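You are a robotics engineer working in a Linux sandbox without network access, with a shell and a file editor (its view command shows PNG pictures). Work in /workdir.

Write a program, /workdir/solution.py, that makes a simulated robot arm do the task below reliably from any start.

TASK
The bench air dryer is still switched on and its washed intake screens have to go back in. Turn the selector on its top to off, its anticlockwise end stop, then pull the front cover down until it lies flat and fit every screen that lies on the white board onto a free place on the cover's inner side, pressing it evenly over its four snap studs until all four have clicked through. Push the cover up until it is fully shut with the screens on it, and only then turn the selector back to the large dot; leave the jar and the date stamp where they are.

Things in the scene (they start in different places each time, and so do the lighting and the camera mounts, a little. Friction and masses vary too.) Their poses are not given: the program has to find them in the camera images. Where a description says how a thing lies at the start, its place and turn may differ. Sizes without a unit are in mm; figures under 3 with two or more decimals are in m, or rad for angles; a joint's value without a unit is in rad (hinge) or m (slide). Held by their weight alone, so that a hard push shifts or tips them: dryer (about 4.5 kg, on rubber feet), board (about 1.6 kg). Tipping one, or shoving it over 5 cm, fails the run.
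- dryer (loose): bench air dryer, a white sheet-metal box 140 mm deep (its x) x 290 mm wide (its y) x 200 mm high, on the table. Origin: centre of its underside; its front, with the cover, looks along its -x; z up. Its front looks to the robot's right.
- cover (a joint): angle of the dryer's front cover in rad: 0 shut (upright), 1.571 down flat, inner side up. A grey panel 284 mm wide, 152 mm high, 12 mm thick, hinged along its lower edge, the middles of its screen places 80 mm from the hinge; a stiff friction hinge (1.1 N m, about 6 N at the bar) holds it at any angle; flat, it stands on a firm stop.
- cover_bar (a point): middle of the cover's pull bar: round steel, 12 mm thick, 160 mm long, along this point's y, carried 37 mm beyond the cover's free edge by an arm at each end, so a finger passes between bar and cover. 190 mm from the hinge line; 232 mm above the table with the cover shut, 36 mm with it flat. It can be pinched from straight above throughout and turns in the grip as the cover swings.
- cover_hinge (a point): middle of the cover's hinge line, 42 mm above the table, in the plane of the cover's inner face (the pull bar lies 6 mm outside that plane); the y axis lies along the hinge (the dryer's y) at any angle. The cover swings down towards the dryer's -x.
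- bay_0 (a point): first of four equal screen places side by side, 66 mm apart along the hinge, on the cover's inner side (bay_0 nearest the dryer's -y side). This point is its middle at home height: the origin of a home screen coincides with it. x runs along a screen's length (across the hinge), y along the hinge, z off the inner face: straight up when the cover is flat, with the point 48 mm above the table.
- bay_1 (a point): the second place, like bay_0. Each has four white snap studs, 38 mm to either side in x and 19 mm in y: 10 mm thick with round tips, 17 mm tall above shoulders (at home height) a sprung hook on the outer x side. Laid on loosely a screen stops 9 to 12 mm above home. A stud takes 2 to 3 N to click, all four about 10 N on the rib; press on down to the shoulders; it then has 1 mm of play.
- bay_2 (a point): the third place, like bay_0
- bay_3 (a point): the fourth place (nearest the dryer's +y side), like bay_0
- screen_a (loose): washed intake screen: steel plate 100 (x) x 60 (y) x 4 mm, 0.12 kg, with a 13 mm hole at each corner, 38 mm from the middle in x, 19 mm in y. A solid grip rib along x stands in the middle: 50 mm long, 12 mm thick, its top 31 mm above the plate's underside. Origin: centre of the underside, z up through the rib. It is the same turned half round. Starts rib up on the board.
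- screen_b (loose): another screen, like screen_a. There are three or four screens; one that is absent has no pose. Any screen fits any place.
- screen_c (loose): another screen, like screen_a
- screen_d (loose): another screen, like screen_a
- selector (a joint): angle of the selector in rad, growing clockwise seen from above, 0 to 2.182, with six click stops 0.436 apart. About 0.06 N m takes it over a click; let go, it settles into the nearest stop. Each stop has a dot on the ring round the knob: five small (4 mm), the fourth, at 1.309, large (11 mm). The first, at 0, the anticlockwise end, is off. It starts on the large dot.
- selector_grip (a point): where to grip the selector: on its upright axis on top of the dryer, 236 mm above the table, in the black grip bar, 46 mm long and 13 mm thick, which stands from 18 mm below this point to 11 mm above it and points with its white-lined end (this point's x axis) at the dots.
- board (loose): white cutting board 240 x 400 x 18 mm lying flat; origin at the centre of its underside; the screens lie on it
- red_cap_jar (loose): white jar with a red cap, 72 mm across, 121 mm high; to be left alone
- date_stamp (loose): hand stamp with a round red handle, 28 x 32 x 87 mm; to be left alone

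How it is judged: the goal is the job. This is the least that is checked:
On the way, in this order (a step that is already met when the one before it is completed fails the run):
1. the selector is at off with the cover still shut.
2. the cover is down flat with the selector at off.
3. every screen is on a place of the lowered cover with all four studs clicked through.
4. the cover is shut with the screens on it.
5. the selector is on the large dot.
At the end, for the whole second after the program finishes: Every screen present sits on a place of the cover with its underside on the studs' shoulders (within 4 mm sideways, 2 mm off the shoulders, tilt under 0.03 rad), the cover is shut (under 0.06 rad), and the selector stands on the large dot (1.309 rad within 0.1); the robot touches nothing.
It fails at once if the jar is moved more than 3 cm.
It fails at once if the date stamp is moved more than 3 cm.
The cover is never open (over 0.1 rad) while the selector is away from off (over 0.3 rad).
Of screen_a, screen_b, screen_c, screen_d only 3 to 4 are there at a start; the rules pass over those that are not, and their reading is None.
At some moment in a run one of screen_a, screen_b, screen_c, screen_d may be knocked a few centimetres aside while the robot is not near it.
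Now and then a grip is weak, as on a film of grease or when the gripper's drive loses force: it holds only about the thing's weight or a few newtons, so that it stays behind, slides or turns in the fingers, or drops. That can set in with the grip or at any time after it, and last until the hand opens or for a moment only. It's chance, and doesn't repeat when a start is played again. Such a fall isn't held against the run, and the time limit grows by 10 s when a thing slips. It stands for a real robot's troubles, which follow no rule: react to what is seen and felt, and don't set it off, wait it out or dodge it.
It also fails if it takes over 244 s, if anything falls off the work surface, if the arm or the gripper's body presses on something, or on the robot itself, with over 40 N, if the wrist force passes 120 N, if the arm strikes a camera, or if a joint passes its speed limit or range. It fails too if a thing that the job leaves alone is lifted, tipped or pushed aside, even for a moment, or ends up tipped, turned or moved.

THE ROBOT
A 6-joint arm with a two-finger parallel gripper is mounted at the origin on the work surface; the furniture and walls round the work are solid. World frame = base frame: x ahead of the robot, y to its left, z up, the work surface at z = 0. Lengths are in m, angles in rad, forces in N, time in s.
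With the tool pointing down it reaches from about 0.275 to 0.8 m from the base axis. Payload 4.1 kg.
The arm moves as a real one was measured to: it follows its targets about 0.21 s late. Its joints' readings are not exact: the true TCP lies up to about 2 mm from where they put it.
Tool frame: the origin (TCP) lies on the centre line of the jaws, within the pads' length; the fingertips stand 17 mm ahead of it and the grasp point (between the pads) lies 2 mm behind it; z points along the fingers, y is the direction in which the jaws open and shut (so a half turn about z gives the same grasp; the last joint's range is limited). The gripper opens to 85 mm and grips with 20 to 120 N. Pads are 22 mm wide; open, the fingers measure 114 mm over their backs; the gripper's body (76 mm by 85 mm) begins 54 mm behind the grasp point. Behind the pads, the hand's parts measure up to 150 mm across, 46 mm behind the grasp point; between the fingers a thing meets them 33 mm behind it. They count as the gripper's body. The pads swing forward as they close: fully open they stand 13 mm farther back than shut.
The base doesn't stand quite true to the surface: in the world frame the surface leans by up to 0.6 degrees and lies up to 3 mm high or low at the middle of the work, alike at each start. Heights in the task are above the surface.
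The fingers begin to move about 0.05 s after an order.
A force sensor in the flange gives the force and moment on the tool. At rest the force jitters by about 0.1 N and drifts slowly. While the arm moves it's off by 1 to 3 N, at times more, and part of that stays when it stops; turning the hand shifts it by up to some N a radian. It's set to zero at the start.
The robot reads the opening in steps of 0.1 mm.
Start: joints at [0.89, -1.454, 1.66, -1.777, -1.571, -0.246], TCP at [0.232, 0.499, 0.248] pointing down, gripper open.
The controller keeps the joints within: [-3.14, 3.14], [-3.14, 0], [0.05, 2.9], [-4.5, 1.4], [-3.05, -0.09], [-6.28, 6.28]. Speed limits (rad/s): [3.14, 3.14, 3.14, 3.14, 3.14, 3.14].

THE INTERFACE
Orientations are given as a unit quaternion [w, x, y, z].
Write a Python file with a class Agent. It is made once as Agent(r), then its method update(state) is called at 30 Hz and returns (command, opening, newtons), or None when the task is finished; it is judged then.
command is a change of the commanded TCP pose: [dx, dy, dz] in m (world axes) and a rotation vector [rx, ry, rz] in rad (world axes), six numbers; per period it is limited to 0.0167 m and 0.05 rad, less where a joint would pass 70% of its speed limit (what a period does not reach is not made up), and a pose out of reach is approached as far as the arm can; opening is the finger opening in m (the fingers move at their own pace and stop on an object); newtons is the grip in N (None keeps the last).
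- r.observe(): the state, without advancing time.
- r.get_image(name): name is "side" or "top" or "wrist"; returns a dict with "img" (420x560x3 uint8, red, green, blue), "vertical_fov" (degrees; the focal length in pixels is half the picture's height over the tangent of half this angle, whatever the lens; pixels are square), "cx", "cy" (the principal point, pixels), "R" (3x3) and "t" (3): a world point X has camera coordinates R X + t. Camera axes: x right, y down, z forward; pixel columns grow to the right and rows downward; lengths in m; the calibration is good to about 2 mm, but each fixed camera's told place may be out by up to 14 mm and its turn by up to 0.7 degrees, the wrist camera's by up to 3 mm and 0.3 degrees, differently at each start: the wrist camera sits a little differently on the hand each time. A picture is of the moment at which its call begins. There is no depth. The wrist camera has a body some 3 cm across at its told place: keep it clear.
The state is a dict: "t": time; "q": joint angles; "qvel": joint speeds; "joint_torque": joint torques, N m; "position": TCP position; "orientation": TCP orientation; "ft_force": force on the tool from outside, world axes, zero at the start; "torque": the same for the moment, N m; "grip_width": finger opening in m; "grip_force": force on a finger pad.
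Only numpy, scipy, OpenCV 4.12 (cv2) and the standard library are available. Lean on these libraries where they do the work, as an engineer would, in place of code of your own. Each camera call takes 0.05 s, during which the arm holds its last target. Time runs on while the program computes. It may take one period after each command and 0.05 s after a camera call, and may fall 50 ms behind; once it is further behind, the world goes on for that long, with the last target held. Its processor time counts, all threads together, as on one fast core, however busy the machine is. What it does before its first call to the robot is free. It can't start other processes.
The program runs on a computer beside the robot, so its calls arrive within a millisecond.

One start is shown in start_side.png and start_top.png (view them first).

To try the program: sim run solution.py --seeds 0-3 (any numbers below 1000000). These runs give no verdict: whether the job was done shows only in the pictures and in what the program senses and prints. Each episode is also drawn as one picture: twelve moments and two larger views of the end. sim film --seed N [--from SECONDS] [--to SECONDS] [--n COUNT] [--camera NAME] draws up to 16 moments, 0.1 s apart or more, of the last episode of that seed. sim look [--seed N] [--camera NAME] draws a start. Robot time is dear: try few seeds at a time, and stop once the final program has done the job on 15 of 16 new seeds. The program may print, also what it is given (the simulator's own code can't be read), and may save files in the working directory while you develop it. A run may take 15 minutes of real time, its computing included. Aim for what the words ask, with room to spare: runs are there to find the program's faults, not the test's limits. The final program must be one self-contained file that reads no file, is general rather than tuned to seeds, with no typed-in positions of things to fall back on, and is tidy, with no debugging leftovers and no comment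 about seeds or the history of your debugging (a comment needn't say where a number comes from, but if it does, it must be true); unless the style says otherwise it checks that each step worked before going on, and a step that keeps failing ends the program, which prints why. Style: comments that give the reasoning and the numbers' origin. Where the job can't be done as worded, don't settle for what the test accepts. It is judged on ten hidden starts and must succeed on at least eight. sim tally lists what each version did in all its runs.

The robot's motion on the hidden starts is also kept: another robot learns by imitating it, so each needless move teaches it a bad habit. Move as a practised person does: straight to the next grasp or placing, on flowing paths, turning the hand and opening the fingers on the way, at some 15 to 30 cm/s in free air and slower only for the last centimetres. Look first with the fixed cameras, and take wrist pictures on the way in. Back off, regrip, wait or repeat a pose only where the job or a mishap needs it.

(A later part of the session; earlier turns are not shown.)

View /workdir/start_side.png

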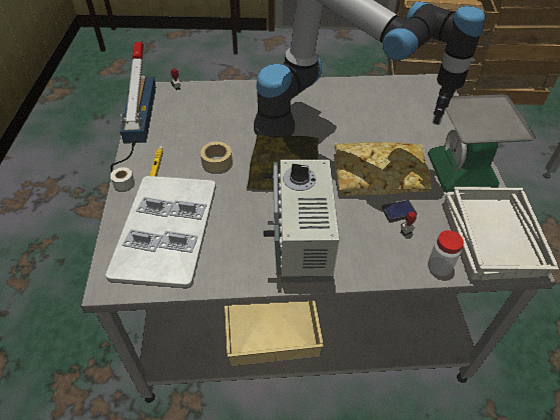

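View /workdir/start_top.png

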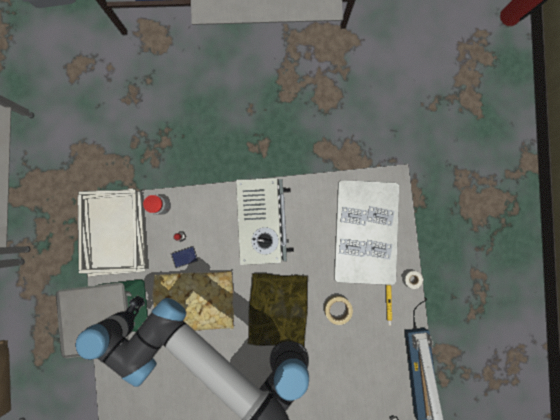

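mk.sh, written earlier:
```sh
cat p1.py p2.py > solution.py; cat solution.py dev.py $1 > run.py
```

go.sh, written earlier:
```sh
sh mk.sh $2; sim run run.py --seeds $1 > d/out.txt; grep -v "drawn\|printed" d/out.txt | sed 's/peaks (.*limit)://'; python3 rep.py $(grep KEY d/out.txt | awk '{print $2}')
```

```bash
cd /workdir && sh mk.sh && wc -l solution.py && cat solution.py | sed -n 1,420p
```

```bash
cd /workdir && cat solution.py | sed -n '421,800p'
```

```bash
cd /workdir && cat solution.py | sed -n '801,1300p'; cat go.sh mk.sh; sim tally
```

```text
1176 solution.py
"""Refit the intake screens of a bench air dryer.

Selector off, cover down, screens snapped on, cover shut, selector back to the large dot.
The fixed cameras find things roughly; the wrist camera fits edge models to them on the way
in; the force sensor takes up the last millimetre or two and feels the stops.

Poses are 4x4 matrices. Sizes come from the task description unless marked "measured", which
means read off rectified wrist pictures or force logs.
"""
import copy

import cv2
import numpy as np
from scipy import fft
from scipy.optimize import least_squares
from scipy.spatial.transform import Rotation

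cv2.setNumThreads(1)  # the time of all threads counts, so more of them gain nothing

MM = 1e-3
DT = 1 / 30
norm = np.linalg.norm


class Failed(Exception):
    """A step that keeps failing; the program ends and prints the message."""


# ---------------------------------------------------------------------------- poses

def pose(x=0.0, y=0.0, z=0.0, turn=(0, 0, 0)):
    T = np.eye(4)
    T[:3, :3] = Rotation.from_rotvec(turn).as_matrix()
    T[:3, 3] = x, y, z
    return T


def flat_pose(x, y, z, yaw):
    return pose(x, y, z, (0, 0, yaw))


def inverse(T):
    return np.linalg.inv(T)


def apply(T, points):
    return np.asarray(points) @ T[:3, :3].T + T[:3, 3]


def yaw_of(T):
    return np.arctan2(T[1, 0], T[0, 0])


def tilt_of(T):
    return np.arccos(np.clip(T[2, 2], -1, 1))


def raised(T, height):
    return pose(z=height) @ T


def apart(A, B):
    """Distance between two poses as seen from above."""
    return norm(A[:2, 3] - B[:2, 3])


# ---------------------------------------------------------------------------- edge models
# A model has one row per edge point: position (m), normal towards the brighter side, tangent,
# and 1 if either side may be the brighter. The builders take millimetres.

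def line(a, b, normal, step):
    a, b = np.array(a, float), np.array(b, float)
    length = norm(b - a)
    count = max(1, round(length / step))
    points = a + np.outer((np.arange(count) + 0.5) / count, b - a)
    return np.c_[points * MM, np.tile(np.r_[normal, (b - a) / length, 0], (count, 1))]


def rectangle(x, y, z, size_x, size_y, step, bright=False):
    out = -1 if bright else 1
    u, v = size_x / 2, size_y / 2
    return np.vstack(
        [line((x - u, y + s * v, z), (x + u, y + s * v, z), (0, s * out, 0), step) for s in (-1, 1)]
        + [line((x + s * u, y - v, z), (x + s * u, y + v, z), (s * out, 0, 0), step) for s in (-1, 1)])


def disc(x, y, z, radius, count, bright=False):
    a = (np.arange(count) + 0.5) * 2 * np.pi / count
    out = np.c_[np.cos(a), np.sin(a), 0 * a]
    return np.c_[(out * radius + (x, y, z)) * MM, -out if bright else out, np.cross(out, (0, 0, 1)), 0 * a]


def rod(a, b, radius, eye, step):
    """The two outlines of a round rod as seen from the point eye."""
    side = np.cross(np.subtract(b, a), np.subtract(eye, a))
    side /= norm(side)
    return np.vstack([line(a + s * radius * side, b + s * radius * side, -s * side, step) for s in (-1, 1)])


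def ball(centre, radius, eye, count):
    """The outline of a bright ball as seen from the point eye."""
    sight = np.subtract(eye, centre)
    u = np.cross(sight, (0, 1, 0))
    v = np.cross(sight, u)
    axes = np.array([u / norm(u), v / norm(v), sight / norm(sight)])
    model = disc(0, 0, 0, radius, count, True)
    model[:, :9] = (model[:, :9].reshape(-1, 3) @ axes).reshape(-1, 9)
    model[:, :3] += np.multiply(centre, MM)
    return model


def either(*models):
    """For edges seen against an unknown background."""
    return np.c_[np.vstack(models)[:, :9], np.ones(sum(map(len, models)))]


# Dryer top (measured): seven dark vent slots and the selector's ring with its dots.
KNOB = (-17.0, 68.5)
OFF_HEADING = np.radians(62.5)  # of the pointer at off, from the dryer's x axis
LARGE_DOT = 1.309
VENTS = np.vstack([rectangle(12.5, -9 - 16 * i, 200, 75, 5.5, 4) for i in range(7)])
DRYER_ROUGH = np.vstack([VENTS, disc(*KNOB, 200, 27, 50), rectangle(0, 0, 200, 140, 290, 8, True)])
DRYER_FINE = np.vstack([VENTS, disc(*KNOB, 200, 46, 60)] + [
    disc(KNOB[0] + 38 * np.cos(a), KNOB[1] + 38 * np.sin(a), 200, 2, 8)
    for a in OFF_HEADING - 0.436 * np.array([0, 1, 2, 4, 5])])
POINTER = rectangle(11.5, 0, 247, 21, 3.5, 1, True)  # the white line, from the knob's axis

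BOARD = rectangle(0, 0, 18, 240, 400, 8, True)

# Screen: outline and holes, darker than the board; its 24 small windows are measured.
HOLES = [(x, y) for x in (-38, 38) for y in (-19, 19)]
SCREEN = np.vstack([rectangle(0, 0, 4, 100, 60, 3)] + [disc(x, y, 4, 6.5, 16, True) for x, y in HOLES])
SCREEN_FULL = either(SCREEN, *(rectangle(x, s * y, 4, 9.4, 4.6, 5)
                               for x in (-19.2, -6.4, 6.4, 19.2) for y in (12, 18, 24) for s in (-1, 1)))

# Cover frame: on the hinge, the dryer's axes when flat, inner face at z = 0.
HINGE = (-0.072, 0.0, 0.042)  # in the dryer's frame; x is measured
FLAT = np.pi / 2
BAR = np.array([-0.190, 0.0, -0.006])
BAY_Y = (-99, -33, 33, 99)
PANEL = either(line((-152, -140, 0), (-152, 140, 0), (-1, 0, 0), 6),
               *(line((-150, s * 142, 0), (-10, s * 142, 0), (0, s, 0), 6) for s in (-1, 1)))
BAY_MARKS = [np.vstack(  # what a screen hides (measured): six dark slots, four white shoulders
    [rectangle(-80 + x, y, 0, 6, 22 if abs(x) == 30 else 40, 5) for x in range(-30, 31, 12)]
    + [disc(-80 + u, y + v, 6, 8, 12, True) for u, v in HOLES]) for y in BAY_Y]


def stud_tips(eye):
    return np.vstack([ball((-80 + u, y + v, 18), 5, eye, 12) for y in BAY_Y for u, v in HOLES])


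def pull_bar(eye):
    return either(rod((-190, -72, -6), (-190, 72, -6), 6, eye, 3),
                  *(rod((-182, y, -6), (-157, y, -6), 6, eye, 2) for y in (-80, 80)))


# Outline of the dark, fully open pads in the tool frame (the tips' z = 1.3 mm is measured).
PADS = np.vstack([edge for s in (-1, 1) for edge in (
    line((-8, s * 42.7, 1.3), (9, s * 42.7, 1.3), (0, -s, 0), 1),
    line((-11, s * 42.7, -2), (-11, s * 42.7, -17), (0, -s, 0), 1),
    line((11, s * 44, 1.3), (11, s * 48, 1.3), (0, 0, 1), 0.4))])


# ---------------------------------------------------------------------------- vision

class View:
    """One picture. It is kept as log brightness, so an edge is as strong in shadow as in light."""

    def __init__(self, shot):
        height = shot["img"].shape[0]
        f = height / 2 / np.tan(np.radians(shot["vertical_fov"]) / 2)
        self.K = np.array([[f, 0, shot["cx"]], [0, f, shot["cy"]], [0, 0, 1]])
        self.R = np.array(shot["R"], float)
        self.eye = -self.R.T @ shot["t"]
        self.colour = np.log(shot["img"].astype(np.float32) + 12)  # +12 tames the noise in black
        self.log = cv2.GaussianBlur(self.colour @ np.float32([0.3, 0.5, 0.2]), (0, 0), 0.6)
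        self.visible = np.zeros(self.log.shape, np.uint8)
        self.visible[4:-4, 4:-4] = 1

    def hue_at(self, points):
        """The median log colour at these world points, without its brightness."""
        colour = np.median(cv2.remap(self.colour, self.pixels(points[None]), None, cv2.INTER_LINEAR)[0], axis=0)
        return colour - colour.mean()

    def tinted(self, tint):
        """A copy in which the hue tint counts as brighter and its opposite as darker."""
        view = copy.copy(self)
        view.log = self.log + cv2.GaussianBlur(self.colour @ tint.astype(np.float32), (0, 0), 1.0)
        return view

    def pixels(self, points):
        h = (points - self.eye) @ (self.K @ self.R).T
        return (h[..., :2] / np.maximum(h[..., 2:], 1e-3)).astype(np.float32)

    def at_height(self, point, height):
        """The point at that height which shows at the same place in the picture."""
        return self.eye + (point - self.eye) * (height - self.eye[2]) / (point[2] - self.eye[2])

    def eye_in(self, T):
        """The camera's place in the frame T, in mm."""
        return apply(inverse(T), self.eye) / MM

    def hide(self, points):
        """Leave out what lies behind the convex hull of these world points."""
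        cv2.fillConvexPoly(self.visible, cv2.convexHull(self.pixels(points).astype(np.int32)), 0)

    def slopes(self, model, T, offsets):
        """The model's visible points in the world, and the brightness slope (per pixel) at
        the given offsets (m) along their normals."""
        points = apply(T, model[:, :3])
        keep = cv2.remap(self.visible, self.pixels(points[None]), None, cv2.INTER_NEAREST)[0] > 0
        if not keep.any():
            return np.zeros((0, 9)), np.zeros((0, len(offsets)))
        edges = np.c_[points, model[:, 3:6] @ T[:3, :3].T, model[:, 6:9] @ T[:3, :3].T][keep]
        uv = self.pixels(edges[:, None, :3] + offsets[:, None] * edges[:, None, 3:6])
        step = (uv[:, -1] - uv[:, 0])[:, None]
        step /= 2 * norm(step, axis=2, keepdims=True) + 1e-6
        ahead, behind = (cv2.remap(self.log, uv + s * step, None, cv2.INTER_CUBIC,
                                   borderMode=cv2.BORDER_REPLICATE) for s in (1, -1))
        return edges, np.where(model[keep, 9:] > 0, abs(ahead - behind), ahead - behind)

    def fit(self, model, T, slack, reaches):
        """Refine the pose T of a model; returns it and the share of edge points that agree.

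        slack: how far T may be out (x, y, z in mm, then turns in mrad, in its own axes).
        reaches: how far (mm) each round looks for an edge."""
        slack = np.array(slack) * 1e-3
        start, moved, agree = T, np.zeros(6), 0.0
        for reach in reaches:
            offsets = np.linspace(-reach, reach, 17) * MM
            edges, slope = self.slopes(model, T, offsets)
            visible = len(edges)
            k = slope.argmax(axis=1)
            found = (k > 0) & (k < 16) & (slope.max(axis=1) > 0.015)  # about twice the noise
            if found.sum() < 12:
                return start, 0.0
            edges, slope, k = edges[found], slope[found], k[found]
            a, b, c = (slope[np.arange(len(k)), k + i] for i in (-1, 0, 1))
            shift = offsets[k] + (offsets[1] - offsets[0]) * (a - c) / (2 * (a - 2 * b + c) - 1e-9)
            # Each edge found spans a plane with the camera, and the model's point belongs in it.
            seen = edges[:, :3] + shift[:, None] * edges[:, 3:6]
            plane = np.cross(edges[:, 6:], seen - self.eye)
            plane /= norm(plane, axis=1, keepdims=True)
            miss = ((seen - edges[:, :3]) * plane).sum(axis=1)
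            J = np.c_[plane @ T[:3, :3], np.cross(edges[:, :3] - T[:3, 3], plane) @ T[:3, :3]] * slack
            # Neighbouring edge points err together, so each is trusted to 2 mm only.
            A = np.vstack([J / (2 * MM), np.eye(6)])
            y = np.r_[miss / (2 * MM), -moved]
            scale = max(0.4, reach / 4) / 2

            def loss(z, n=len(miss)):  # Cauchy for the edges, plain squares for the prior
                rho = np.array([z, np.ones_like(z), np.zeros_like(z)])
                rho[:2, :n] = np.log1p(z[:n]), 1 / (1 + z[:n])
                return rho

            result = least_squares(lambda x: A @ x - y, np.zeros(6), lambda x: A.copy(), loss=loss,
                                   f_scale=scale, max_nfev=12, ftol=1e-3)
            moved = moved + result.x
            T = start @ pose(*(moved * slack)[:3], (moved * slack)[3:])
            pixel = norm(T[:3, 3] - self.eye) / self.K[0, 0]
            agree = (abs(J @ result.x - miss) < max(0.6 * MM, 0.8 * pixel)).sum() / max(visible, 40)
        return T, agree

    def search(self, model, plane, half, cell, yaws, count=1):
        """Find a model that stands on the xy plane of the pose plane, within half (m) of its
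        origin and turned by one of yaws, by correlating edge directions in a rectified picture.
        A generator, so that the arm keeps moving; it returns count (score, pose), best first."""
        size = fft.next_fast_len(int(2 * (half + norm(model[:, :2], axis=1).max()) / cell) + 3)
        corner = plane @ pose(-(size // 2) * cell, -(size // 2) * cell)
        H = self.K @ self.R @ np.c_[plane[:3, :2] * cell, apply(corner, (0, 0, model[0, 2])) - self.eye]
        flat, shown = (cv2.warpPerspective(image, H, (size, size), flags=cv2.WARP_INVERSE_MAP | cv2.INTER_LINEAR)
                       for image in (self.log, self.visible))
        slope = (cv2.Sobel(flat, -1, 1, 0) + 1j * cv2.Sobel(flat, -1, 0, 1)) / 8
        field = slope / np.sqrt(abs(slope) ** 2 + 0.03 ** 2) * shown  # strong edges all count alike
        power = 2 if model[0, 9] else 1  # doubling the angle makes opposite contrasts equal
        spectrum = fft.fft2((field ** power).astype(np.complex64))
        points, normals = model[:, 0] + 1j * model[:, 1], model[:, 3] + 1j * model[:, 4]
        best, best_yaw = np.full((size, size), -1.0, np.float32), np.zeros((size, size))
        for i, yaw in enumerate(yaws):
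            turn = np.exp(1j * yaw)
            at = np.round(points * turn / cell)
            kernel = np.zeros((size, size), np.complex64)
            np.add.at(kernel, (at.imag.astype(int), at.real.astype(int)), (normals * turn) ** power / len(at))
            score = fft.ifft2(spectrum * fft.fft2(kernel).conj()).real
            best_yaw[score > best] = yaw
            best = np.maximum(best, score)
            if (i + 1) % max(1, 400000 // size ** 2) == 0:  # some 15 ms of work
                yield
        rows, columns = np.indices(best.shape)
        best[np.maximum(abs(rows - size // 2), abs(columns - size // 2)) * cell > half] = -1
        peaks = []
        for _ in range(count):
            row, column = np.unravel_index(best.argmax(), best.shape)
            peaks.append((best[row, column], corner @ flat_pose(column * cell, row * cell, 0, best_yaw[row, column])))
            best[np.hypot(rows - row, columns - column) * cell < 0.055] = -1  # under a screen's width
        return peaks


# ---------------------------------------------------------------------------- arm

DOWN = pose(turn=(np.pi, 0, 0))  # turns a frame with z up into a tool pointing down
FAST, NEAR, SLOW, CREEP = 0.28, 0.12, 0.05, 0.007  # m/s
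ACCELERATION, BRAKING = 1.1, 0.7  # m/s^2
# Turns are timed as travel at this radius, which keeps FAST under the limit of 0.05 rad a period.
WEIGHTS = np.array([1, 1, 1, 0.2, 0.2, 0.2])
# Giving way, in m/s per N. A gripped part is some 10 N/mm stiff (measured) and the arm is 0.21 s
# late; at this rate a side load dies away in half a second without ringing.
GIVE = 0.33e-3
EMPTY = 0.007  # jaws closer than this hold none of the 12 to 13 mm thick grips
PRISED = 0.017  # and wider than this they do not hold one squarely


def coordinates(tool):
    """A tool pose as x, y, z, tilt about x and y, and yaw."""
    axis = np.cross((0, 0, -1), tool[:3, 2])
    tilt = axis / np.sinc(tilt_of(tool @ DOWN) / np.pi)
    yaw = yaw_of(pose(turn=-tilt) @ tool)
    # One fixed branch of yaw, cut where the job never points: the wrist does not wind up.
    return np.r_[tool[:3, 3], tilt[:2], (yaw + 4.2) % (2 * np.pi) - 4.2]


def tool_pose(c):
    return pose(*c[:3], (c[3], c[4], 0)) @ pose(turn=(0, 0, c[5])) @ DOWN


class Arm:
    """Follows a route of blended waypoints in the background, and gives way to forces if told to."""

    def __init__(self):
        self.target = self.last_held = None
        self.velocity = np.zeros(6)
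        self.route = []
        self.opening, self.newtons = 0.085, 25
        self.soft = np.zeros((3, 3))  # projects on the directions in which the hand gives way
        self.given = np.zeros(3)
        self.guard, self.bumped = None, False
        self.bias = 0j
        self.zero = np.zeros(3)
        self.readings = []

    def read(self, state):
        self.time, self.width = state["t"], state["grip_width"]
        self.tool = measured_tool(state)
        self.at = coordinates(self.tool)
        if self.width > EMPTY and state["grip_force"] > 0.3:
            self.last_held = self.tool
        if self.target is None:
            self.target, self.sent, self.start_yaw = self.at.copy(), self.at.copy(), self.at[5]
        drift = self.bias * self.turned()
        self.readings = self.readings[-3:] + [state["ft_force"] - np.array([drift.real, drift.imag, 0])]
        self.force = self.readings[-1] - self.zero
        if self.guard and norm(self.force) > self.guard:
            self.halt()
            self.guard, self.bumped = None, True

    def turned(self):
        return np.exp(1j * self.at[5]) - np.exp(1j * self.start_yaw)

    def learn_bias(self):
        """The sensor has an offset of some 10 N that turns with the hand (measured). One reading
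        in free air, well turned from the start, gives it."""
        if self.bias == 0 and abs(self.turned()) > 1:
            self.bias = complex(*np.mean(self.readings, axis=0)[:2]) / self.turned()
            self.readings = [np.array([0, 0, self.readings[-1][2]])]

    def tare(self, guard=None):
        """Zero the force; with a guard (N), the arm halts at a larger one and sets bumped."""
        self.zero = np.mean(self.readings, axis=0)
        self.force = self.readings[-1] - self.zero
        self.guard, self.bumped = guard, False

    def stiffen(self):
        self.target[:3] += self.given
        self.given, self.soft, self.guard = np.zeros(3), np.zeros((3, 3)), None

    def halt(self):
        """Stay where the hand is now, which takes back the lead that the target has."""
        self.target = self.at - np.r_[self.given, 0, 0, 0]
        self.route, self.velocity = [], np.zeros(6)

    def go(self, *legs):
        """Replace the route. A leg is (tool pose, speed) or (tool pose, speed, blend radius)."""
        self.route = []
        self.then(*legs)

    def then(self, *legs):
        self.route += [(coordinates(leg[0]), leg[1], leg[2] if len(leg) > 2 else 0.004) for leg in legs]

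    def distance(self, tool):
        return norm((coordinates(tool) - self.at) * WEIGHTS)

    def follow(self):
        while len(self.route) > 1 and norm((self.route[0][0] - self.target) * WEIGHTS) < self.route[0][2]:
            self.route.pop(0)
        goal, speed, blend = self.route[0]
        error = (goal - self.target) * WEIGHTS
        ahead = distance = norm(error)
        for (a, _, blend), (b, next_speed, _) in zip(self.route, self.route[1:]):
            corner = min(next_speed, np.sqrt(1.5 * ACCELERATION * blend))
            speed = min(speed, np.sqrt(corner ** 2 + 2 * BRAKING * max(ahead - blend, 0)))
            ahead += norm((b - a) * WEIGHTS)
        if ahead < 0.5 * MM and norm(self.velocity) < 0.04:
            self.target, self.route, self.velocity = self.route[-1][0].copy(), [], np.zeros(6)
            return
        speed = min(speed, np.sqrt(2 * BRAKING * ahead), 0.5 * ahead / DT)
        change = error / max(distance, 1e-9) * speed - self.velocity
        self.velocity = self.velocity + change * min(1, ACCELERATION * DT / max(norm(change), 1e-9))
        self.target = self.target + self.velocity / WEIGHTS * DT

    def command(self):
        if self.route:
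            self.follow()
        load = self.soft @ self.force
        excess = max(0, 1 - 1.5 / max(norm(load), 1e-9))  # under 1.5 N may be the sensor's error
        self.given = np.clip(self.given + GIVE * DT * excess * load, -0.02, 0.02)
        step = self.target + np.r_[self.given, 0, 0, 0] - self.sent
        # Keep within a period's limits, so that nothing sent is cut off and lost.
        step /= max(1, norm(step[:3]) / 0.016, norm(step[3:]) / 0.048)
        turn = (tool_pose(self.sent + step) @ inverse(tool_pose(self.sent)))[:3, :3]
        self.sent = self.sent + step
```

```text
        return [*step[:3], *Rotation.from_matrix(turn).as_rotvec()], self.opening, self.newtons


def measured_tool(state):
    return pose(*state["position"], Rotation.from_quat(state["orientation"], scalar_first=True).as_rotvec())


# ---------------------------------------------------------------------------- the job

ATTEMPTS = 4
JAWS_OPEN = 0.034  # 11 mm beside a rib or bar, and narrow enough for the gap behind the bar
KNOB_HEIGHT = 0.240  # of the TCP: fingertips 5 mm above the foot of the selector's grip bar
OVER_DRYER = 0.282  # of the TCP: fingertips 18 mm above the selector
RIB_HEIGHT = 0.027  # of the TCP above a screen's underside: fingertips 6 mm above the plate
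CARRY = 0.122  # of the TCP: a carried screen passes 16 mm above the ribs of fitted ones
LOOSE = 0.014  # above home: lower than this, the studs are in the holes
PRESS = 14  # N on the shoulders: over the 10 N of four studs, under the 20 N or so that rock the dryer
JAM = 22  # N: more than this on the way down is not the hooks
BOARD_TOP = 0.018
LYING = (4, 4, 2, 4, 4, 60)  # slack in the pose of a screen known to lie flat


def footprint(T, x, y, size_x, size_y):
    """A rectangle (mm) in the frame T, in the form OpenCV takes."""
    return tuple(apply(T, (x * MM, y * MM, 0))[:2] / MM), (size_x, size_y), np.degrees(yaw_of(T))


def overlap(these, those):
    return any(cv2.rotatedRectangleIntersection(a, b)[0] != cv2.INTERSECT_NONE for a in these for b in those)


def corners(xs, ys, zs):
    return np.array([(x, y, z) for x in xs for y in ys for z in zs]) * MM


class Agent:
    """The job is written as generators: each yield is one control period."""

    def __init__(self, r):
        self.r = r
        self.arm = Arm()
        self.mount_error = np.zeros(3)  # of the wrist camera, in the tool frame
        self.side_error = np.zeros(3)  # of places seen by the side camera
        self.tint = np.zeros(3)  # the hue that tells the board from the screens
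        self.dryer = self.hinge = self.board = None
        self.selector, self.cover = LARGE_DOT, 0.0  # angles as last seen
        self.screens = []  # poses of those still to be fitted
        self.held = None  # pose of the gripped screen in the tool frame
        self.fitted = []  # numbers of the places taken
        self.job = self.run()

    def update(self, state):
        self.arm.read(state)
        try:
            next(self.job)
        except StopIteration:
            return None
        except Failed as reason:
            print(f"Giving up at {state['t']:.1f} s: {reason}")
            return None
        return self.arm.command()

    def run(self):
        yield from self.start()
        yield from self.turn_selector(0.0, meanwhile=self.survey)
        yield from self.open_cover()
        yield from self.fit_screens()
        yield from self.shut_cover()
        yield from self.turn_selector(LARGE_DOT)
        yield from self.arrive()
        print(f"Done at {self.arm.time:.1f} s: {len(self.fitted)} screens fitted, cover shut, dryer on.")

    # ---- moving and gripping

    def until(self, condition, timeout=8.0):
        end = self.arm.time + timeout
        while not condition() and self.arm.time < end:
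            yield

    def arrive(self, within=1.5 * MM):
        arm = self.arm
        yield from self.until(lambda: not arm.route, 20)
        yield from self.until(lambda: norm((arm.sent - arm.at) * WEIGHTS) < within, 0.5)

    def grip(self, newtons):
        """Close on a grip, letting it centre the hand; True if something is between the pads."""
        arm = self.arm
        arm.opening, arm.newtons, arm.soft, arm.guard = 0.0, newtons, np.eye(3), None
        widths = [np.inf] * 3
        while widths[-3] - arm.width > 0.4 * MM or (arm.width > 0.02 and len(widths) < 25):
            widths.append(arm.width)
            yield
        return EMPTY < arm.width < PRISED

    def release(self, height):
        """Let go and start to back out along the fingers, up to the given height."""
        arm = self.arm
        arm.stiffen()
        arm.opening = JAWS_OPEN
        yield from self.until(lambda: arm.width > PRISED, 0.6)
        here = tool_pose(arm.target)
        arm.go((here @ pose(z=-max(height - here[2, 3], 0.01)), FAST, 0.015))

    def reach(self, grasp):
        """Come in along the fingers, slowly for the last 12 mm; False if something is in the way."""
        arm = self.arm
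        arm.go((grasp @ pose(z=-0.035), FAST, 0.012), (grasp @ pose(z=-0.012), NEAR), (grasp, SLOW))
        yield from self.until(lambda: arm.distance(grasp) < 0.04)
        arm.tare(guard=14)
        yield from self.arrive(2.5 * MM)
        return not arm.bumped

    def level(self, T, height, turn=0.0):
        """The tool pointing straight down over the frame T, at a height above the table."""
        return flat_pose(*T[:2, 3], self.dryer[2, 3] + height, yaw_of(T) + turn) @ DOWN

    def rising(self, height):
        """The leg that takes the hand straight up to a height first, if it is well below it."""
        top = tool_pose(self.arm.target)
        if top[2, 3] > self.dryer[2, 3] + height - 0.015:
            return []
        top[2, 3] = self.dryer[2, 3] + height
        return [(top, FAST, 0.02)]

    def travel(self, goal):
        """The legs to a pose; while the cover is up, the way between dryer and board leads over it."""
        start, end = (apply(inverse(self.dryer), p) for p in (self.arm.target[:3], goal[:3, 3]))
        if self.cover > 0.8 or max(start[0], end[0]) < -0.15:
            return [*self.rising(CARRY), (goal, FAST, 0.025)]
        if min(start[0], end[0]) > -0.15:
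            return [*self.rising(OVER_DRYER), (goal, FAST, 0.012)]
        share = (-0.16 - start[0]) / (end[0] - start[0])
        over = tool_pose(self.arm.target + np.clip(share, 0, 1) * (coordinates(goal) - self.arm.target))
        over[2, 3] = self.dryer[2, 3] + OVER_DRYER
        return [*self.rising(OVER_DRYER if start[0] > end[0] else CARRY), (over, FAST, 0.035), (goal, FAST, 0.02)]

    # ---- looking

    def look(self):
        """A wrist picture, corrected for the mount, with the hand's own parts left out."""
        tool = measured_tool(self.r.observe())
        view = View(self.r.get_image("wrist"))
        view.tool = tool
        view.eye = view.eye - tool[:3, :3] @ self.mount_error
        half = self.arm.width / 2 / MM
        tip = 18 - 13 * (half / 42.5) ** 2  # the pads swing back as they open
        for s in (-1, 1):
            view.hide(apply(tool, corners((-12, 12), (s * (half - 1), s * (half + 12)), (tip, tip - 40))))
            view.hide(apply(tool, np.vstack([corners((-18, 18), (s * half, s * (half + 22)), (tip - 38,)),
                                             corners((-20, 20), (s * 15, s * 75), (-55,))])))
        return view

    def start(self):
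        """Find the dryer from above, set off towards it, and find the screens on the way."""
        arm = self.arm
        # The open pads are at a known place on the hand, so they show how the camera sits.
        pads, agree = View(self.r.get_image("wrist")).fit(
            PADS, arm.tool, (4, 4, 4, 0.01, 0.01, 0.01), (6, 3, 1.5, 1))
        if agree > 0.4:
            self.mount_error = (inverse(arm.tool) @ pads)[:3, 3]
        # The search covers the arm's reach ahead; the dryer's front looks to the right.
        yaws = np.pi / 2 + np.radians(np.arange(-42, 43, 3))
        top = View(self.r.get_image("top"))
        (score, dryer), = yield from top.search(DRYER_ROUGH, pose(x=0.5), 0.4, 0.004, yaws)
        if score < 0.45:
            raise Failed("the top camera does not show the dryer")
        self.dryer = top.fit(DRYER_FINE, dryer, (10, 10, 0.1, 0.1, 0.1, 50), (5, 3))[0]
        arm.opening = 0.045
        hover = self.knob_grasp(0.33)
        # Rise as the flight begins: at the start the fingertips are lower than the selector.
        climb = tool_pose(0.8 * arm.at + 0.2 * coordinates(hover))
        climb[2, 3] = 0.31
        arm.go((climb, FAST, 0.06), (hover, FAST, 0.03), (self.knob_grasp(0.31), NEAR))

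        side = View(self.r.get_image("side"))
        yaws = np.radians(np.arange(-6, 7, 2))
        (_, dryer_from_side), = yield from side.search(DRYER_ROUGH, self.dryer, 0.07, 0.002, yaws)
        (score, self.board), = yield from side.search(
            BOARD, self.dryer @ pose(x=-0.4), 0.3, 0.006, np.radians(np.arange(0, 180, 3)))
        if score < 0.45:
            raise Failed("the side camera does not show the board")
        yield from self.survey(side)
        self.learn_tint(side)

        for within in (0.08, 0.03, 0.01):
            yield from self.until(lambda: arm.distance(hover) < within or not arm.route)
            view = self.look()
            (_, dryer), = yield from view.search(DRYER_ROUGH, self.dryer, 0.05, 0.002, yaws)
            if self.see_dryer(view, dryer):
                break
        else:
            raise Failed("the wrist camera does not show the dryer")
        # The dryer, seen by both, ties the side camera to the more exact wrist camera.
        self.side_error = dryer_from_side[:3, 3] - self.dryer[:3, 3]
        self.board, *self.screens = (pose(*-self.side_error) @ T for T in [self.board, *self.screens])

    def see_dryer(self, view, guess=None):
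        guess = self.dryer if guess is None else guess
        dryer, agree = view.fit(DRYER_FINE, guess, (5, 5, 3, 4, 4, 25), (5, 2.5, 1.5))
        if agree > 0.5:
            self.dryer = flat_pose(*dryer[:3, 3], yaw_of(dryer))
            self.dryer[:3, 3] += (dryer[:3, 2] - (0, 0, 1)) * 0.2  # keeps the top where it was seen
            self.hinge = self.dryer @ pose(*HINGE)
        return agree > 0.5

    def learn_tint(self, side):
        """Steel and board differ faintly in hue. That tells a plate's edge from the fringe of
        shadow beside it, and shows it where glare makes it as bright as the board."""
        if self.screens:
            steel = corners((-46, -40, -34, 34, 40, 46), (-6, 0, 6), (4,))
            beside = corners(range(-40, 41, 10), (-42, 42), (0,))
            plate, board = (side.hue_at(np.vstack([apply(S, p) for S in self.screens])) for p in (steel, beside))
            self.tint = 3.5 * (board - plate) / max(norm(board - plate), 0.03)  # as noisy as the brightness

    def survey(self, side=None):
        """Update the list of screens on the board from the side camera."""
        side = (side or View(self.r.get_image("side"))).tinted(self.tint)
        side.eye = side.eye - self.side_error
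        peaks = yield from side.search(SCREEN, raised(self.board, BOARD_TOP), 0.19, 0.002,
                                       np.radians(np.arange(0, 180, 4)), count=6)
        # Measured: screens score over 0.52 and other things on the board under 0.45, or up to 0.5 once
        # cover and hand are near. From then on it takes a clearer match to add one to the count.
        clear = 0.55 if self.cover > 1 and len(self.screens) + len(self.fitted) >= 3 else 0.46
        panel = [footprint(self.hinge, -76, 0, 152, 360)] if self.cover > 1 else []  # as it looks from the side
        found = []
        for score, T in peaks:
            x, y, _ = abs(apply(inverse(self.board), T[:3, 3]))
            if (score > (0.46 if len(found) < len(self.screens) else clear) and x < 0.12 and y < 0.2
                    and not overlap([footprint(T, 0, 0, 1, 1)], panel)
                    and not overlap([footprint(T, 0, 0, 88, 48)], [footprint(S, 0, 0, 88, 48) for S in found])):
                found.append(T)
        # Any that the arm hides just now are kept as they were last seen.
        hidden = sorted(self.screens, key=lambda S: -min((apart(S, T) for T in found), default=0))
        self.screens = (found + hidden)[:max(len(found), len(self.screens))][:4 - len(self.fitted)]

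    # ---- selector

    def knob(self, angle):
        return self.dryer @ flat_pose(KNOB[0] * MM, KNOB[1] * MM, 0, OFF_HEADING - angle)

    def knob_grasp(self, height=KNOB_HEIGHT, angle=None):
        """With the camera behind the pointer, off leaves the hand almost turned for the pull bar."""
        return self.level(self.knob(self.selector if angle is None else angle), height, np.pi)

    def see_selector(self, view):
        """The click stop that the white line points at, or None if it is not to be seen."""
        self.see_dryer(view)
        knob = self.knob(0)
        (score, T), = yield from view.search(POINTER, knob, 0.003, 0.0005, -np.arange(-0.1, 2.3, 0.04))
        return 0.4363 * round(-yaw_of(inverse(knob) @ T) / 0.4363) if score > 0.5 else None

    def turn_selector(self, goal, meanwhile=None):
        arm = self.arm
        for _ in range(ATTEMPTS):
            hover = self.knob_grasp(OVER_DRYER)
            arm.go(*self.travel(hover), (self.knob_grasp(0.27), NEAR))
            yield from self.until(lambda: arm.distance(hover) < 0.025 or not arm.route)
            self.see_dryer(self.look())
            if (yield from self.reach(self.knob_grasp())):
                arm.learn_bias()
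                arm.tare()
                if (yield from self.grip(20)):
                    # Off is turned 0.02 rad further, onto the end stop.
                    arm.go((self.knob_grasp(angle=goal or -0.02), 0.22))
                    if meanwhile:
                        yield from meanwhile()
                    yield from self.arrive(4 * MM)
            yield from self.release(OVER_DRYER)
            yield from self.until(lambda: arm.at[2] > self.dryer[2, 3] + KNOB_HEIGHT + 0.006)
            seen = yield from self.see_selector(self.look())
            if seen is None:
                yield from self.arrive()
                seen = yield from self.see_selector(self.look())
            if seen is not None:
                self.selector = seen
                if abs(seen - goal) < 0.1:
                    return
            print(f"The selector is not at {goal:.2f} rad; turning it again.")
        raise Failed(f"the selector cannot be brought to {goal:.2f} rad")

    # ---- cover

    def cover_frame(self, angle):
        return self.hinge @ pose(turn=(0, FLAT - angle, 0))

    def bay(self, i):
        return self.hinge @ pose(-0.080, BAY_Y[i] * MM, 0.006)

    def bar_grasp(self, angle, above):
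        """Jaws across the bar, camera away from the base, TCP the given height above the bar."""
        return flat_pose(*apply(self.cover_frame(angle), BAR) + (0, 0, above), yaw_of(self.hinge) - np.pi / 2) @ DOWN

    def cover_model(self, view, T):
        eye = view.eye_in(T)
        free = [marks for i, marks in enumerate(BAY_MARKS) if i not in self.fitted]
        return np.vstack([PANEL, pull_bar(eye)] + (free + [stud_tips(eye)] if eye[2] > 30 else []))

    def see_cover(self, view, doubt):
        """Measure the cover's angle, which is within doubt (rad) of self.cover."""
        best = (-1, self.cover)
        for i, angle in enumerate(np.arange(max(self.cover - doubt, 0), min(self.cover + doubt, FLAT + 0.01), 0.015)):
            T = self.cover_frame(angle)
            slope = view.slopes(np.vstack([PANEL, pull_bar(view.eye_in(T))]), T, np.linspace(-1.5, 1.5, 5) * MM)[1]
            best = max(best, (np.tanh(slope.max(axis=1) / 0.06).sum() / max(len(slope), 50), angle))
            if i % 20 == 19:
                yield
        T = self.cover_frame(best[1])
        T, agree = view.fit(self.cover_model(view, T), T, (2, 2, 2, 4, 60, 6), (4, 2, 1.2))
        x, _, z = (inverse(self.hinge) @ T)[:3, 0]
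        self.cover = FLAT - np.arctan2(-z, x)
        if agree > 0.4 and self.cover > 1:  # nearer the places than the dryer's top is
            self.hinge[:2, 3] = T[:2, 3]

    def swing(self, goal, above):
        """Carry the gripped bar along its arc until the stop is felt. Returns "stop", "blocked"
        (resistance short of the stop) or "slipped"; self.cover is where the hand got to.

        The hinge's friction takes about 6 N and some 10 N against a stop rocks the dryer
        (measured), so the stop is met at a creep and told by a small rise over the friction."""
        arm = self.arm
        radius, sign = norm(BAR), np.sign(goal - self.cover)
        start = angle = self.cover
        speed, pushes, friction = 0.0, [], 6.0
        while True:
            x, _, z = apply(inverse(self.hinge), arm.at[:3] - (0, 0, above))
            around = np.arctan2(-x, z)
            self.cover = around - BAR[2] / BAR[0]
            tangent = self.hinge[:3, :3] @ (-np.cos(around), 0, -np.sin(around))
            arm.soft = np.eye(3) - np.outer(tangent, tangent)  # the hinge decides the path
            pushes.append(-sign * arm.force @ tangent)
            push = np.mean(pushes[-2:])
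            left = sign * (goal - self.cover) * radius
            if left > 0.014 and len(pushes) > 15:
                friction = np.median(pushes[-10:])
            if not EMPTY < arm.width < PRISED or left < -0.006:
                outcome = "slipped"
                break
            if left < (0.012 if goal == FLAT else 0.008) and push > friction + (3 if left < 0.006 else 3.8):
                outcome = "stop"
                break
            if push > (20 if goal == 0 else 14):  # on the way up the screens are lifted too
                outcome = "blocked"
                break
            to_go = sign * (goal - angle) * radius
            speed = min(speed + 0.4 * DT, 0.16, np.sqrt(0.011 ** 2 + 0.6 * max(to_go - 0.002, 0)))
            if goal == FLAT:  # gently for the last 35 mm, where a stray screen's rib would be met
                speed = min(speed, np.sqrt(0.04 ** 2 + 0.8 * max(to_go - 0.035, 0)))
            angle += sign * speed * DT / radius
            # Lifted, the turning bar rolls towards the fingertips, some 5 mm in all (measured).
            rolled = 0.005 * np.clip(start - angle, 0, 1)
            arm.target = coordinates(self.bar_grasp(angle, above + rolled))
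            yield
        arm.halt()
        return outcome

    def move_cover(self, goal, above):
        """Grip the bar and swing the cover to goal, regripping after a slip. The hand ends clear
        of the bar. False if something blocks the way down; the cover is then put back up."""
        arm = self.arm
        for _ in range(ATTEMPTS):
            hover = self.bar_grasp(self.cover, 0.05)
            legs = self.travel(hover) if apart(hover, arm.tool) > 0.06 else [(hover, FAST, 0.015)]
            arm.go(*legs, (self.bar_grasp(self.cover, 0.038), NEAR))
            yield from self.until(lambda: arm.distance(hover) < 0.025 or not arm.route)
            if self.cover < 0.3:
                self.see_dryer(self.look())
            outcome = "missed"
            if (yield from self.reach(self.bar_grasp(self.cover, above))):
                arm.tare()
                if (yield from self.grip(25)):
                    outcome = yield from self.swing(goal, above)
                    if outcome == "blocked" and goal == FLAT:
                        yield from self.swing(0.0, above)
            # Near upright, a bar between the jaws is just where the hand is; lower down it may have slid.
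            doubt = 0.02 if outcome != "missed" and EMPTY < arm.width < PRISED and self.cover < 0.6 else 0.45
            height = arm.at[2]
            yield from self.release(max(height + 0.05, CARRY))
            yield from self.until(lambda: arm.at[2] > height + 0.012)
            view = self.look()
            if self.cover < 0.3:
```

```text
                self.see_dryer(view)
            yield from self.see_cover(view, doubt)
            # The picture is good to about 0.03 rad near flat; a stop that was felt is surer.
            if abs(self.cover - goal) < (0.06 if outcome == "stop" and goal == FLAT else 0.035):
                self.cover = goal
                return True
            print(f"The cover stands at {self.cover:.2f} rad, not {goal:.2f} ({outcome}).")
            if outcome == "blocked" and goal == FLAT and self.cover < 0.1:
                return False
        raise Failed(f"the cover cannot be brought to {goal:.2f} rad")

    def flat_cover(self, margin):
        """What the flat cover takes up of the table: panel, and bar with its arms."""
        return [footprint(self.hinge, -76, 0, 152 + 2 * margin, 284 + 2 * margin),
                footprint(self.hinge, -174, 0, 44 + 2 * margin, 172 + 2 * margin)]

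    def in_the_way(self, S):
        """A plate fits under the flat cover, 30 mm up, but its rib does not; nor may it lie under
        one of the cover's feet (measured). The fingers need room at the bar and at the rib too."""
        finger = footprint(self.hinge, -208, 0, 40, 40)
        feet = [footprint(self.hinge, -132, y, 24, 24) for y in (-105, 105)]
        rib, fingers = footprint(S, 0, 0, 50, 12), footprint(S, 0, 0, 24, 64)
        return overlap([rib, fingers], self.flat_cover(6) + [finger]) or overlap([footprint(S, 0, 0, 100, 60)], feet)

    def open_cover(self):
        for _ in range(3):
            for _ in range(2 * ATTEMPTS):
                if not any(map(self.in_the_way, self.screens)):
                    break
                S = yield from self.find(lambda: max(self.screens, key=self.in_the_way))
                if S is not None:
                    yield from self.set_aside(S)
            else:
                raise Failed("the screens cannot be cleared out of the cover's way")
            # The bar is held 10 mm from the fingertips, which end 4 mm above any plate below.
            if (yield from self.move_cover(FLAT, 0.007)):
                return
            yield from self.survey()
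        raise Failed("something keeps the cover from coming down")

    def shut_cover(self):
        # The board is bare now, so the bar can be taken deeper, against pulling out.
        yield from self.move_cover(0.0, 0.004)

    # ---- screens

    def facing(self, S):
        """A screen is the same turned half round: take the pose whose x points away from the
        dryer. The tool's x follows it, which keeps the wrist camera clear of the dryer."""
        return S if S[:3, 0] @ self.dryer[:3, 0] < 0 else S @ pose(turn=(0, 0, np.pi))

    def locate(self, view, guess):
        """The screen that lies on the board at or near guess, or None."""
        plane = flat_pose(*guess[:3, 3], yaw_of(guess))
        (score, S), = yield from view.search(SCREEN_FULL, plane, 0.05, 0.0015, np.radians(np.arange(-40, 41, 4)))
        if score < 0.3:  # measured: a screen scores over 0.4, even in glare, and a chance match under 0.25
            return None
        return view.fit(SCREEN_FULL, S, LYING, (3, 2, 1.2))[0]

    def lying_level(self, view, S, agree):
        """A free fit tells height and slant poorly; prefer lying on the board or table if that fits too."""
        for height in (self.board[2, 3] + BOARD_TOP, self.board[2, 3]):
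            if abs(S[2, 3] - height) < 0.009 and tilt_of(S) < 0.15:
                T, level_agree = view.fit(SCREEN_FULL, flat_pose(*view.at_height(S[:3, 3], height), yaw_of(S)),
                                          LYING, (3, 2, 1.2))
                if level_agree > agree - 0.1:
                    return T
        return S

    def spot_screen(self, view, centre):
        """The screen, not one already known, that shows around centre at any height, turn and
        slant, or None. Its contrast with whatever it has fallen on is unknown."""
        known = self.screens + [self.bay(i) for i in self.fitted]
        best = (0.0, None)

        def try_out(peaks):
            nonlocal best
            for _, S in sorted(peaks, key=lambda peak: -peak[0])[:6]:
                S, agree = view.fit(SCREEN_FULL, S, (5, 5, 15, 200, 200, 80), (2.5, 2.5, 2, 1.2))
                if agree > best[0] and -0.01 < S[2, 3] < 0.09 and all(apart(S, T) > 0.025 for T in known):
                    best = (agree, S)
                yield

        level = []
        for height in (0.0, 0.02, 0.042, 0.064):  # table, board, cover, studs' tips
            level += yield from view.search(SCREEN_FULL, pose(*centre[:2], height), 0.13, 0.002,
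                                            np.radians(np.arange(0, 180, 5)), count=6)
        level = [peak for peak in level if all(apart(peak[1], T) > 0.025 for T in known)]
        yield from try_out(level)
        if best[0] < 0.64 and self.cover > 1:  # it may have slid in behind the bar, over the panel's edge
            y = apply(inverse(self.hinge), centre)[1]
            wedged = []
            for slope in (0.4, 0.55, 0.7):
                wedged += yield from view.search(SCREEN_FULL, self.hinge @ pose(-0.152, y, 0.002, (0, -slope, 0)), 0.1,
                                                 0.002, np.radians(np.arange(-40, 41, 5)), count=2)
            yield from try_out(wedged)
        # Any slanting screen still gives a weak level match: try slants around each of the best ones.
        slants = [(size * np.cos(a), size * np.sin(a), 0)
                  for size, step in ((0.25, 60), (0.55, 30)) for a in np.radians(np.arange(0, 360, step))]
        for _ in range(4):
            if best[0] > 0.64 or not level:
                break
            S = max(level, key=lambda peak: peak[0])[1]
            level = [peak for peak in level if apart(peak[1], S) > 0.035]
            peaks = []
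            for height in (0.015, 0.04, 0.065):
                along = view.at_height(S[:3, 3], height)
                for slant in slants:
                    peaks += yield from view.search(SCREEN_FULL, flat_pose(*along, yaw_of(S)) @ pose(turn=slant), 0.035,
                                                    0.002, np.radians(np.arange(-20, 21, 5)))
                    if len(peaks) % 4 == 0:
                        yield
            yield from try_out(peaks)
        return self.lying_level(view, best[1], best[0]) if best[0] > 0.5 else None

    def hunt(self, near):
        """Look for a screen that has gone astray around the pose near; its pose, or None."""
        arm = self.arm
        x, y, _ = apply(inverse(self.dryer), near[:3, 3])
        nearest = -0.15 if self.cover > 1 else -0.18  # to the dryer; a shut cover's feet stick out
        for shift in (0.02, -0.09, 0.11):  # the picture is wide, but short along the way to the cover
            arm.opening = 0.085  # out of the picture
            hover = self.level(self.dryer @ pose(min(x + shift, nearest), y), 0.19, np.pi)
            arm.go(*self.travel(hover))
            yield from self.arrive(0.01)
            S = yield from self.spot_screen(self.look(), apply(hover, (0.03, 0, 0)))
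            arm.opening = JAWS_OPEN
            if S is not None:  # a closer picture on the way in tells the height better
                closer = self.grasp(S) @ pose(z=-0.1)
                arm.go((closer, FAST, 0.015), (closer @ pose(z=0.025), NEAR))
                yield from self.until(lambda: arm.distance(closer) < 0.015 or not arm.route)
                view = self.look()
                T, agree = view.fit(SCREEN_FULL, S, (4, 4, 6, 60, 60, 30), (3, 2, 1.2))
                return self.lying_level(view, T, agree) if agree > 0.45 else S
        return None

    def leaning(self, tool, least):
        """The tool turned about its TCP: upright if it leans by less than least (rad), and never
        leaning more than 0.1 rad towards the dryer, whose front is 80 mm from the places."""
        c = coordinates(tool)
        about = self.dryer[:2, 1]
        c[3:5] -= about * max(c[3:5] @ about - 0.1, 0)
        c[3:5] *= norm(c[3:5]) > least
        return tool_pose(c)

    def grasp(self, S):
        return self.leaning(self.facing(S) @ pose(z=RIB_HEIGHT) @ DOWN, 0.08)

    def find(self, choose):
        """Fly to the screen that choose() names, looking on the way in; its pose, or None."""
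        arm = self.arm

        def head_for(guess):  # from 150 mm up the whole screen shows ahead of the fingertips
            hover = self.level(self.facing(guess), 0.15)
            arm.go(*self.travel(hover), (raised(hover, -0.045), NEAR))
            return hover

        head_for(choose())
        yield from self.survey()  # one may have been knocked since the last look
        guess = choose()
        self.screens = [S for S in self.screens if S is not guess]
        hover = head_for(guess)
        yield from self.until(lambda: not arm.route or (apart(arm.tool, hover) < 0.035 and arm.distance(hover) < 0.05))
        S = yield from self.locate(self.look().tinted(self.tint), guess)
        if S is None:
            print("A screen is not where it was; looking round.")
            S = yield from self.hunt(guess)
        return S

    def pick(self, S):
        """Grip the screen seen at S by its rib; returns its pose."""
        arm = self.arm
        for _ in range(ATTEMPTS):
            if (yield from self.reach(self.grasp(S))):
                arm.tare()
                if (yield from self.grip(40)):
                    arm.stiffen()
                    self.held = inverse(self.grasp(S)) @ self.facing(S)
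                    return self.facing(S)
            yield from self.release(CARRY)
            S = yield from self.recover("The grip on a screen missed.", S)
        raise Failed("a screen cannot be gripped")

    def lift(self, S, height):
        """The legs that lift the gripped screen, first drawing it out from under the cover's bar."""
        here = tool_pose(self.arm.target)
        out = np.zeros(3)
        if tilt_of(S) > 0.4:  # fallen in behind the bar: out the way it went in, up its slope
            out = np.array([0, 0, 1]) - S[2, 2] * S[:3, 2]
            out *= 0.025 / norm(out)
        elif self.cover > 1 and S[2, 3] < self.hinge[2, 3] - 0.018:
            while overlap([footprint(pose(*out) @ S, 0, 0, 100, 60)], self.flat_cover(3)):
                out -= 0.004 * self.dryer[:3, 0]
        legs = []
        if out.any():
            legs = [(raised(here, 0.003), SLOW, 0.002), (raised(pose(*out) @ here, 0.003), SLOW, 0.003)]
            here = pose(*out) @ here
        return legs + [(raised(here, 0.012 + 0.05 * tilt_of(S)), NEAR, 0.008), (self.level(here, height), FAST, 0.025)]

    def spare_spot(self, S):
        """The place on the board nearest to the screen at S that is out of the cover's way."""
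        spots = [self.facing(self.board @ pose(x, y, BOARD_TOP))
                 for x in np.arange(-0.06, 0.061, 0.02) for y in np.arange(-0.16, 0.161, 0.02)]
        taken = [footprint(T, 0, 0, 116, 80) for T in self.screens] + self.flat_cover(12)
        for T in sorted(spots, key=lambda T: apart(T, S)):
            if 0.32 < norm(T[:2, 3]) < 0.76 and not overlap([footprint(T, 0, 0, 100, 60)], taken):
                if not self.in_the_way(T):
                    return T
        raise Failed("the board has no room for a screen that lies in the cover's way")

    def set_aside(self, S):
        """Move the screen seen at S along the board, so that the cover can come down."""
        arm = self.arm
        for _ in range(ATTEMPTS):
            S = yield from self.pick(S)
            spot = self.spare_spot(S)
            down = self.seat(spot)
            # 50 mm up, the plate passes over the ribs of the others. The board is hard: meet it at a creep.
            arm.go(*self.lift(S, 0.095), (raised(down, 0.05), FAST, 0.02), (raised(down, 0.012), NEAR),
                   (raised(down, 0.004), 0.03, 0.001), (raised(down, -0.006), CREEP))
            yield from self.until(lambda: arm.width < EMPTY or (len(arm.route) < 5 and arm.distance(down) < 0.04))
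            arm.tare(guard=4)
            yield from self.until(lambda: arm.width < EMPTY or not arm.route)
            if arm.width > EMPTY:
                yield from self.release(CARRY)
                self.screens.append(spot)
                return
            S = yield from self.recover("A screen has slipped out of the fingers.", arm.last_held)
        raise Failed("a screen cannot be moved out of the cover's way")

    def recover(self, mishap, near):
        print(mishap, "Looking where it lies.")
        self.arm.stiffen()
        S = yield from self.hunt(near)
        if S is None:
            raise Failed("a screen is not to be found rib up")
        return S

    def see_held(self, view):
        """Update the gripped screen's pose in the hand. A weak grip lets it slide and turn, but
        only in the plane of the pads."""
        best = (0.45, self.held)
        # It hangs below the grip, so it rarely turns; a turn is believed only if nothing else fits.
        for turn in (0, 0.12, -0.12, 0.25, -0.25, 0.4, -0.4):
            for slid in (0, 0.006, 0.012):
                guess = view.tool @ pose(0, 0, slid, (0, turn, 0)) @ self.held
                T, agree = view.fit(SCREEN_FULL, guess, (3, 1, 3, 3, 50 if turn else 12, 6), (3, 2, 1.2))
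                best = max(best, (agree, inverse(view.tool) @ T), key=lambda fit: fit[0])
                if agree > 0.65:
                    break
            if best[0] > 0.58 or self.arm.width < EMPTY:
                break
            yield
        self.held = best[1]

    def see_places(self, view):
        """Refine the pose of the flat cover. Its slots repeat, so a poor fit is begun again nearby."""
        model, best = self.cover_model(view, self.hinge), (0.4, self.hinge)
        for x, y in ((0, 0), (3, 0), (-3, 0), (0, 3), (0, -3)):
            T, agree = view.fit(model, self.hinge @ pose(x * MM, y * MM), (3, 3, 1, 4, 8, 6), (3, 2, 1.2))
            if agree > best[0]:
                best = (agree, T)
            if agree > 0.65:
                break
            yield
        middle = pose(-0.080)
        self.hinge = flat_pose(*(best[1] @ middle)[:3, 3], yaw_of(best[1])) @ inverse(middle)

    def seat(self, place):
        """The tool pose that puts the gripped screen at the pose place."""
        tool = self.leaning(self.facing(place) @ inverse(self.held), 0.05)
        tool[:3, 3] = place[:3, 3] - tool[:3, :3] @ self.held[:3, 3]
        return tool

    def press(self, home):
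        """Lower the screen over the studs and press it on. Returns how far above home it stopped."""
        arm = self.arm

        def above():
            return arm.at[2] - home[2, 3]

        if above() > LOOSE:  # line up 4 mm over the studs' tips, which stand 17 mm above home
            arm.go((raised(home, 0.021), NEAR))
            yield from self.until(lambda: above() < 0.030 and apart(arm.tool, home) < 1.5 * MM, 2)
        arm.tare()
        arm.soft = np.diag([1.0, 1.0, 0.0])  # the round tips steer the holes
        # The creep goes on 9 mm past home: a rib that slides brings the fingertips onto the plate after 6.
        arm.go((raised(home, 0.002), 0.03, 0.001), (raised(home, -0.009), CREEP))
        loaded = 0.0
        while arm.route and arm.width > EMPTY:
            push = arm.force[2]
            at_home = above() < 0.002
            loaded = loaded + DT if at_home and push > 9 else 0.0  # a lasting load: the dryer is giving
            if push > (PRESS if at_home else JAM) or loaded > 0.4:
                break
            yield
        arm.halt()
        return above()

    def see_fitted(self, view, i):
        """The pose of the screen on place i if the picture shows that it stands proud, else None."""
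        bay = self.facing(self.bay(i))
        fits = [view.fit(SCREEN_FULL, raised(bay, height), (1.5, 1.5, 4, 60, 60, 15), (2.5, 2, 1.2))
                for height in (0, 0.009)]
        S, agree = max(fits, key=lambda fit: fit[1])
        highest = apply(inverse(bay) @ S, corners((-38, 38), (-19, 19), (0,)))[:, 2].max()
        return S if agree > 0.45 and highest > 0.0065 else None  # a hook not through holds it 9 mm up

    def carry(self, S, i):
        """Bring the gripped screen over place i; the tool pose that seats it, or None if it fell."""
        arm = self.arm
        hover = self.level(self.facing(self.bay(i)), CARRY)
        arm.go(*self.lift(S, CARRY), (hover, FAST, 0.02), (raised(hover, -0.012), NEAR))
        yield from self.until(lambda: arm.width < EMPTY or not arm.route
                              or (len(arm.route) < 3 and arm.distance(hover) < 0.025))
        if arm.width < EMPTY:
            return None
        view = self.look()
        yield from self.see_held(view)
        if arm.width < EMPTY:
            return None
        view.hide(apply(view.tool @ self.held, corners((-52, 52), (-32, 32), (0, 4))))
        yield from self.see_places(view)
        return self.seat(self.bay(i))

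    def fit_screen(self, S):
        """Take the screen seen at S to the nearest free place and press it on."""
        arm = self.arm
        for _ in range(ATTEMPTS + 2):
            S = yield from self.pick(S)
            i = min((i for i in range(4) if i not in self.fitted), key=lambda i: apart(self.bay(i), S))
            bay = self.facing(self.bay(i))
            offset = inverse(bay) @ S
            if norm(offset[:2, 3]) < 0.004 and offset[2, 3] < LOOSE and abs(yaw_of(offset)) < 0.1:
                # Already over the studs; lifting it by a hook that has clicked would raise the cover.
                home = self.seat(flat_pose(*S[:2, 3], bay[2, 3], yaw_of(S)))
            else:
                home = yield from self.carry(S, i)
            if home is not None:
                short = yield from self.press(home)
                if short > LOOSE and arm.width > EMPTY:
                    print("The screen stands on the studs' tips; lifting it to line up again.")
                    arm.stiffen()
                    home = yield from self.carry(bay, i)
                    if home is not None:
                        short = yield from self.press(home)
            if home is None or arm.width < EMPTY:
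                S = yield from self.recover("A screen has slipped out of the fingers.", arm.last_held)
                continue
            leave = arm.at[2] + 0.010
            yield from self.release(CARRY + 0.015)
            yield from self.until(lambda: arm.at[2] > leave, 1)
            S = self.see_fitted(self.look(), i)
            if S is None and short < 0.004:
                self.fitted.append(i)
                return
            if S is None:
                S = yield from self.recover("A screen did not go home.", bay)
            else:
                print("A screen stands proud of its shoulders; pressing it again.")
        raise Failed("a screen does not go onto its studs")

    def fit_screens(self):
        for _ in range(4 + ATTEMPTS):
            if not self.screens and len(self.fitted) < 4:
                yield from self.survey()
            if not self.screens:
                break
            # The farthest first, which makes room to draw out any that lie under the bar.
            S = yield from self.find(lambda: min(self.screens, key=lambda S: S[:3, 3] @ self.dryer[:3, 0]))
            if S is not None:
                yield from self.fit_screen(S)
        else:
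            raise Failed("a screen seen from the side is not where the wrist camera looks")
        if len(self.fitted) < 3:
            raise Failed(f"only {len(self.fitted)} screens were found")
sh mk.sh $2; sim run run.py --seeds $1 > d/out.txt; grep -v "drawn\|printed" d/out.txt | sed 's/peaks (.*limit)://'; python3 rep.py $(grep KEY d/out.txt | awk '{print $2}')
cat p1.py p2.py > solution.py; cat solution.py dev.py $1 > run.py
version 1, probe.py: 12 runs, on seeds 0-11; peak wrist force 0 N, highest fall 0 mm, largest shift of a thing to be left alone 0 mm
version 2, e1.py: 1 runs, on seeds 0; peak wrist force 1 N, highest fall 0 mm, largest shift of a thing to be left alone 0 mm
version 3, probe.py: 30 runs, on seeds 0-29; peak wrist force 0 N, highest fall 0 mm, largest shift of a thing to be left alone 0 mm
version 4, e2.py: 1 runs, on seeds 1; peak wrist force 31 N, highest fall 0 mm, largest shift of a thing to be left alone 0 mm
version 5, run.py: 1 runs, on seeds 3; peak wrist force 33 N, highest fall 0 mm, largest shift of a thing to be left alone 0 mm
version 6, run.py: 4 runs, on seeds 0,6,11,25; peak wrist force 30 N, highest fall 0 mm, largest shift of a thing to be left alone 0 mm
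version 7, run.py: 4 runs, on seeds 9,12,17-18; peak wrist force 35 N, highest fall 68 mm, largest shift of a thing to be left alone 15 mm
version 8, run.py: 4 runs, on seeds 9,12,17-18; peak wrist force 36 N, highest fall 47 mm, largest shift of a thing to be left alone 0 mm
version 9, run.py: 3 runs, on seeds 5,13,21; peak wrist force 114 N, highest fall 0 mm, largest shift of a thing to be left alone 0 mm
version 10, run.py: 6 runs, on seeds 30-35; peak wrist force 17 N, highest fall 0 mm, largest shift of a thing to be left alone 0 mm
version 11, run.py: 3 runs, on seeds 1,16,26; peak wrist force 24 N, highest fall 0 mm, largest shift of a thing to be left alone 0 mm
The program as it stands hasn't run.
```

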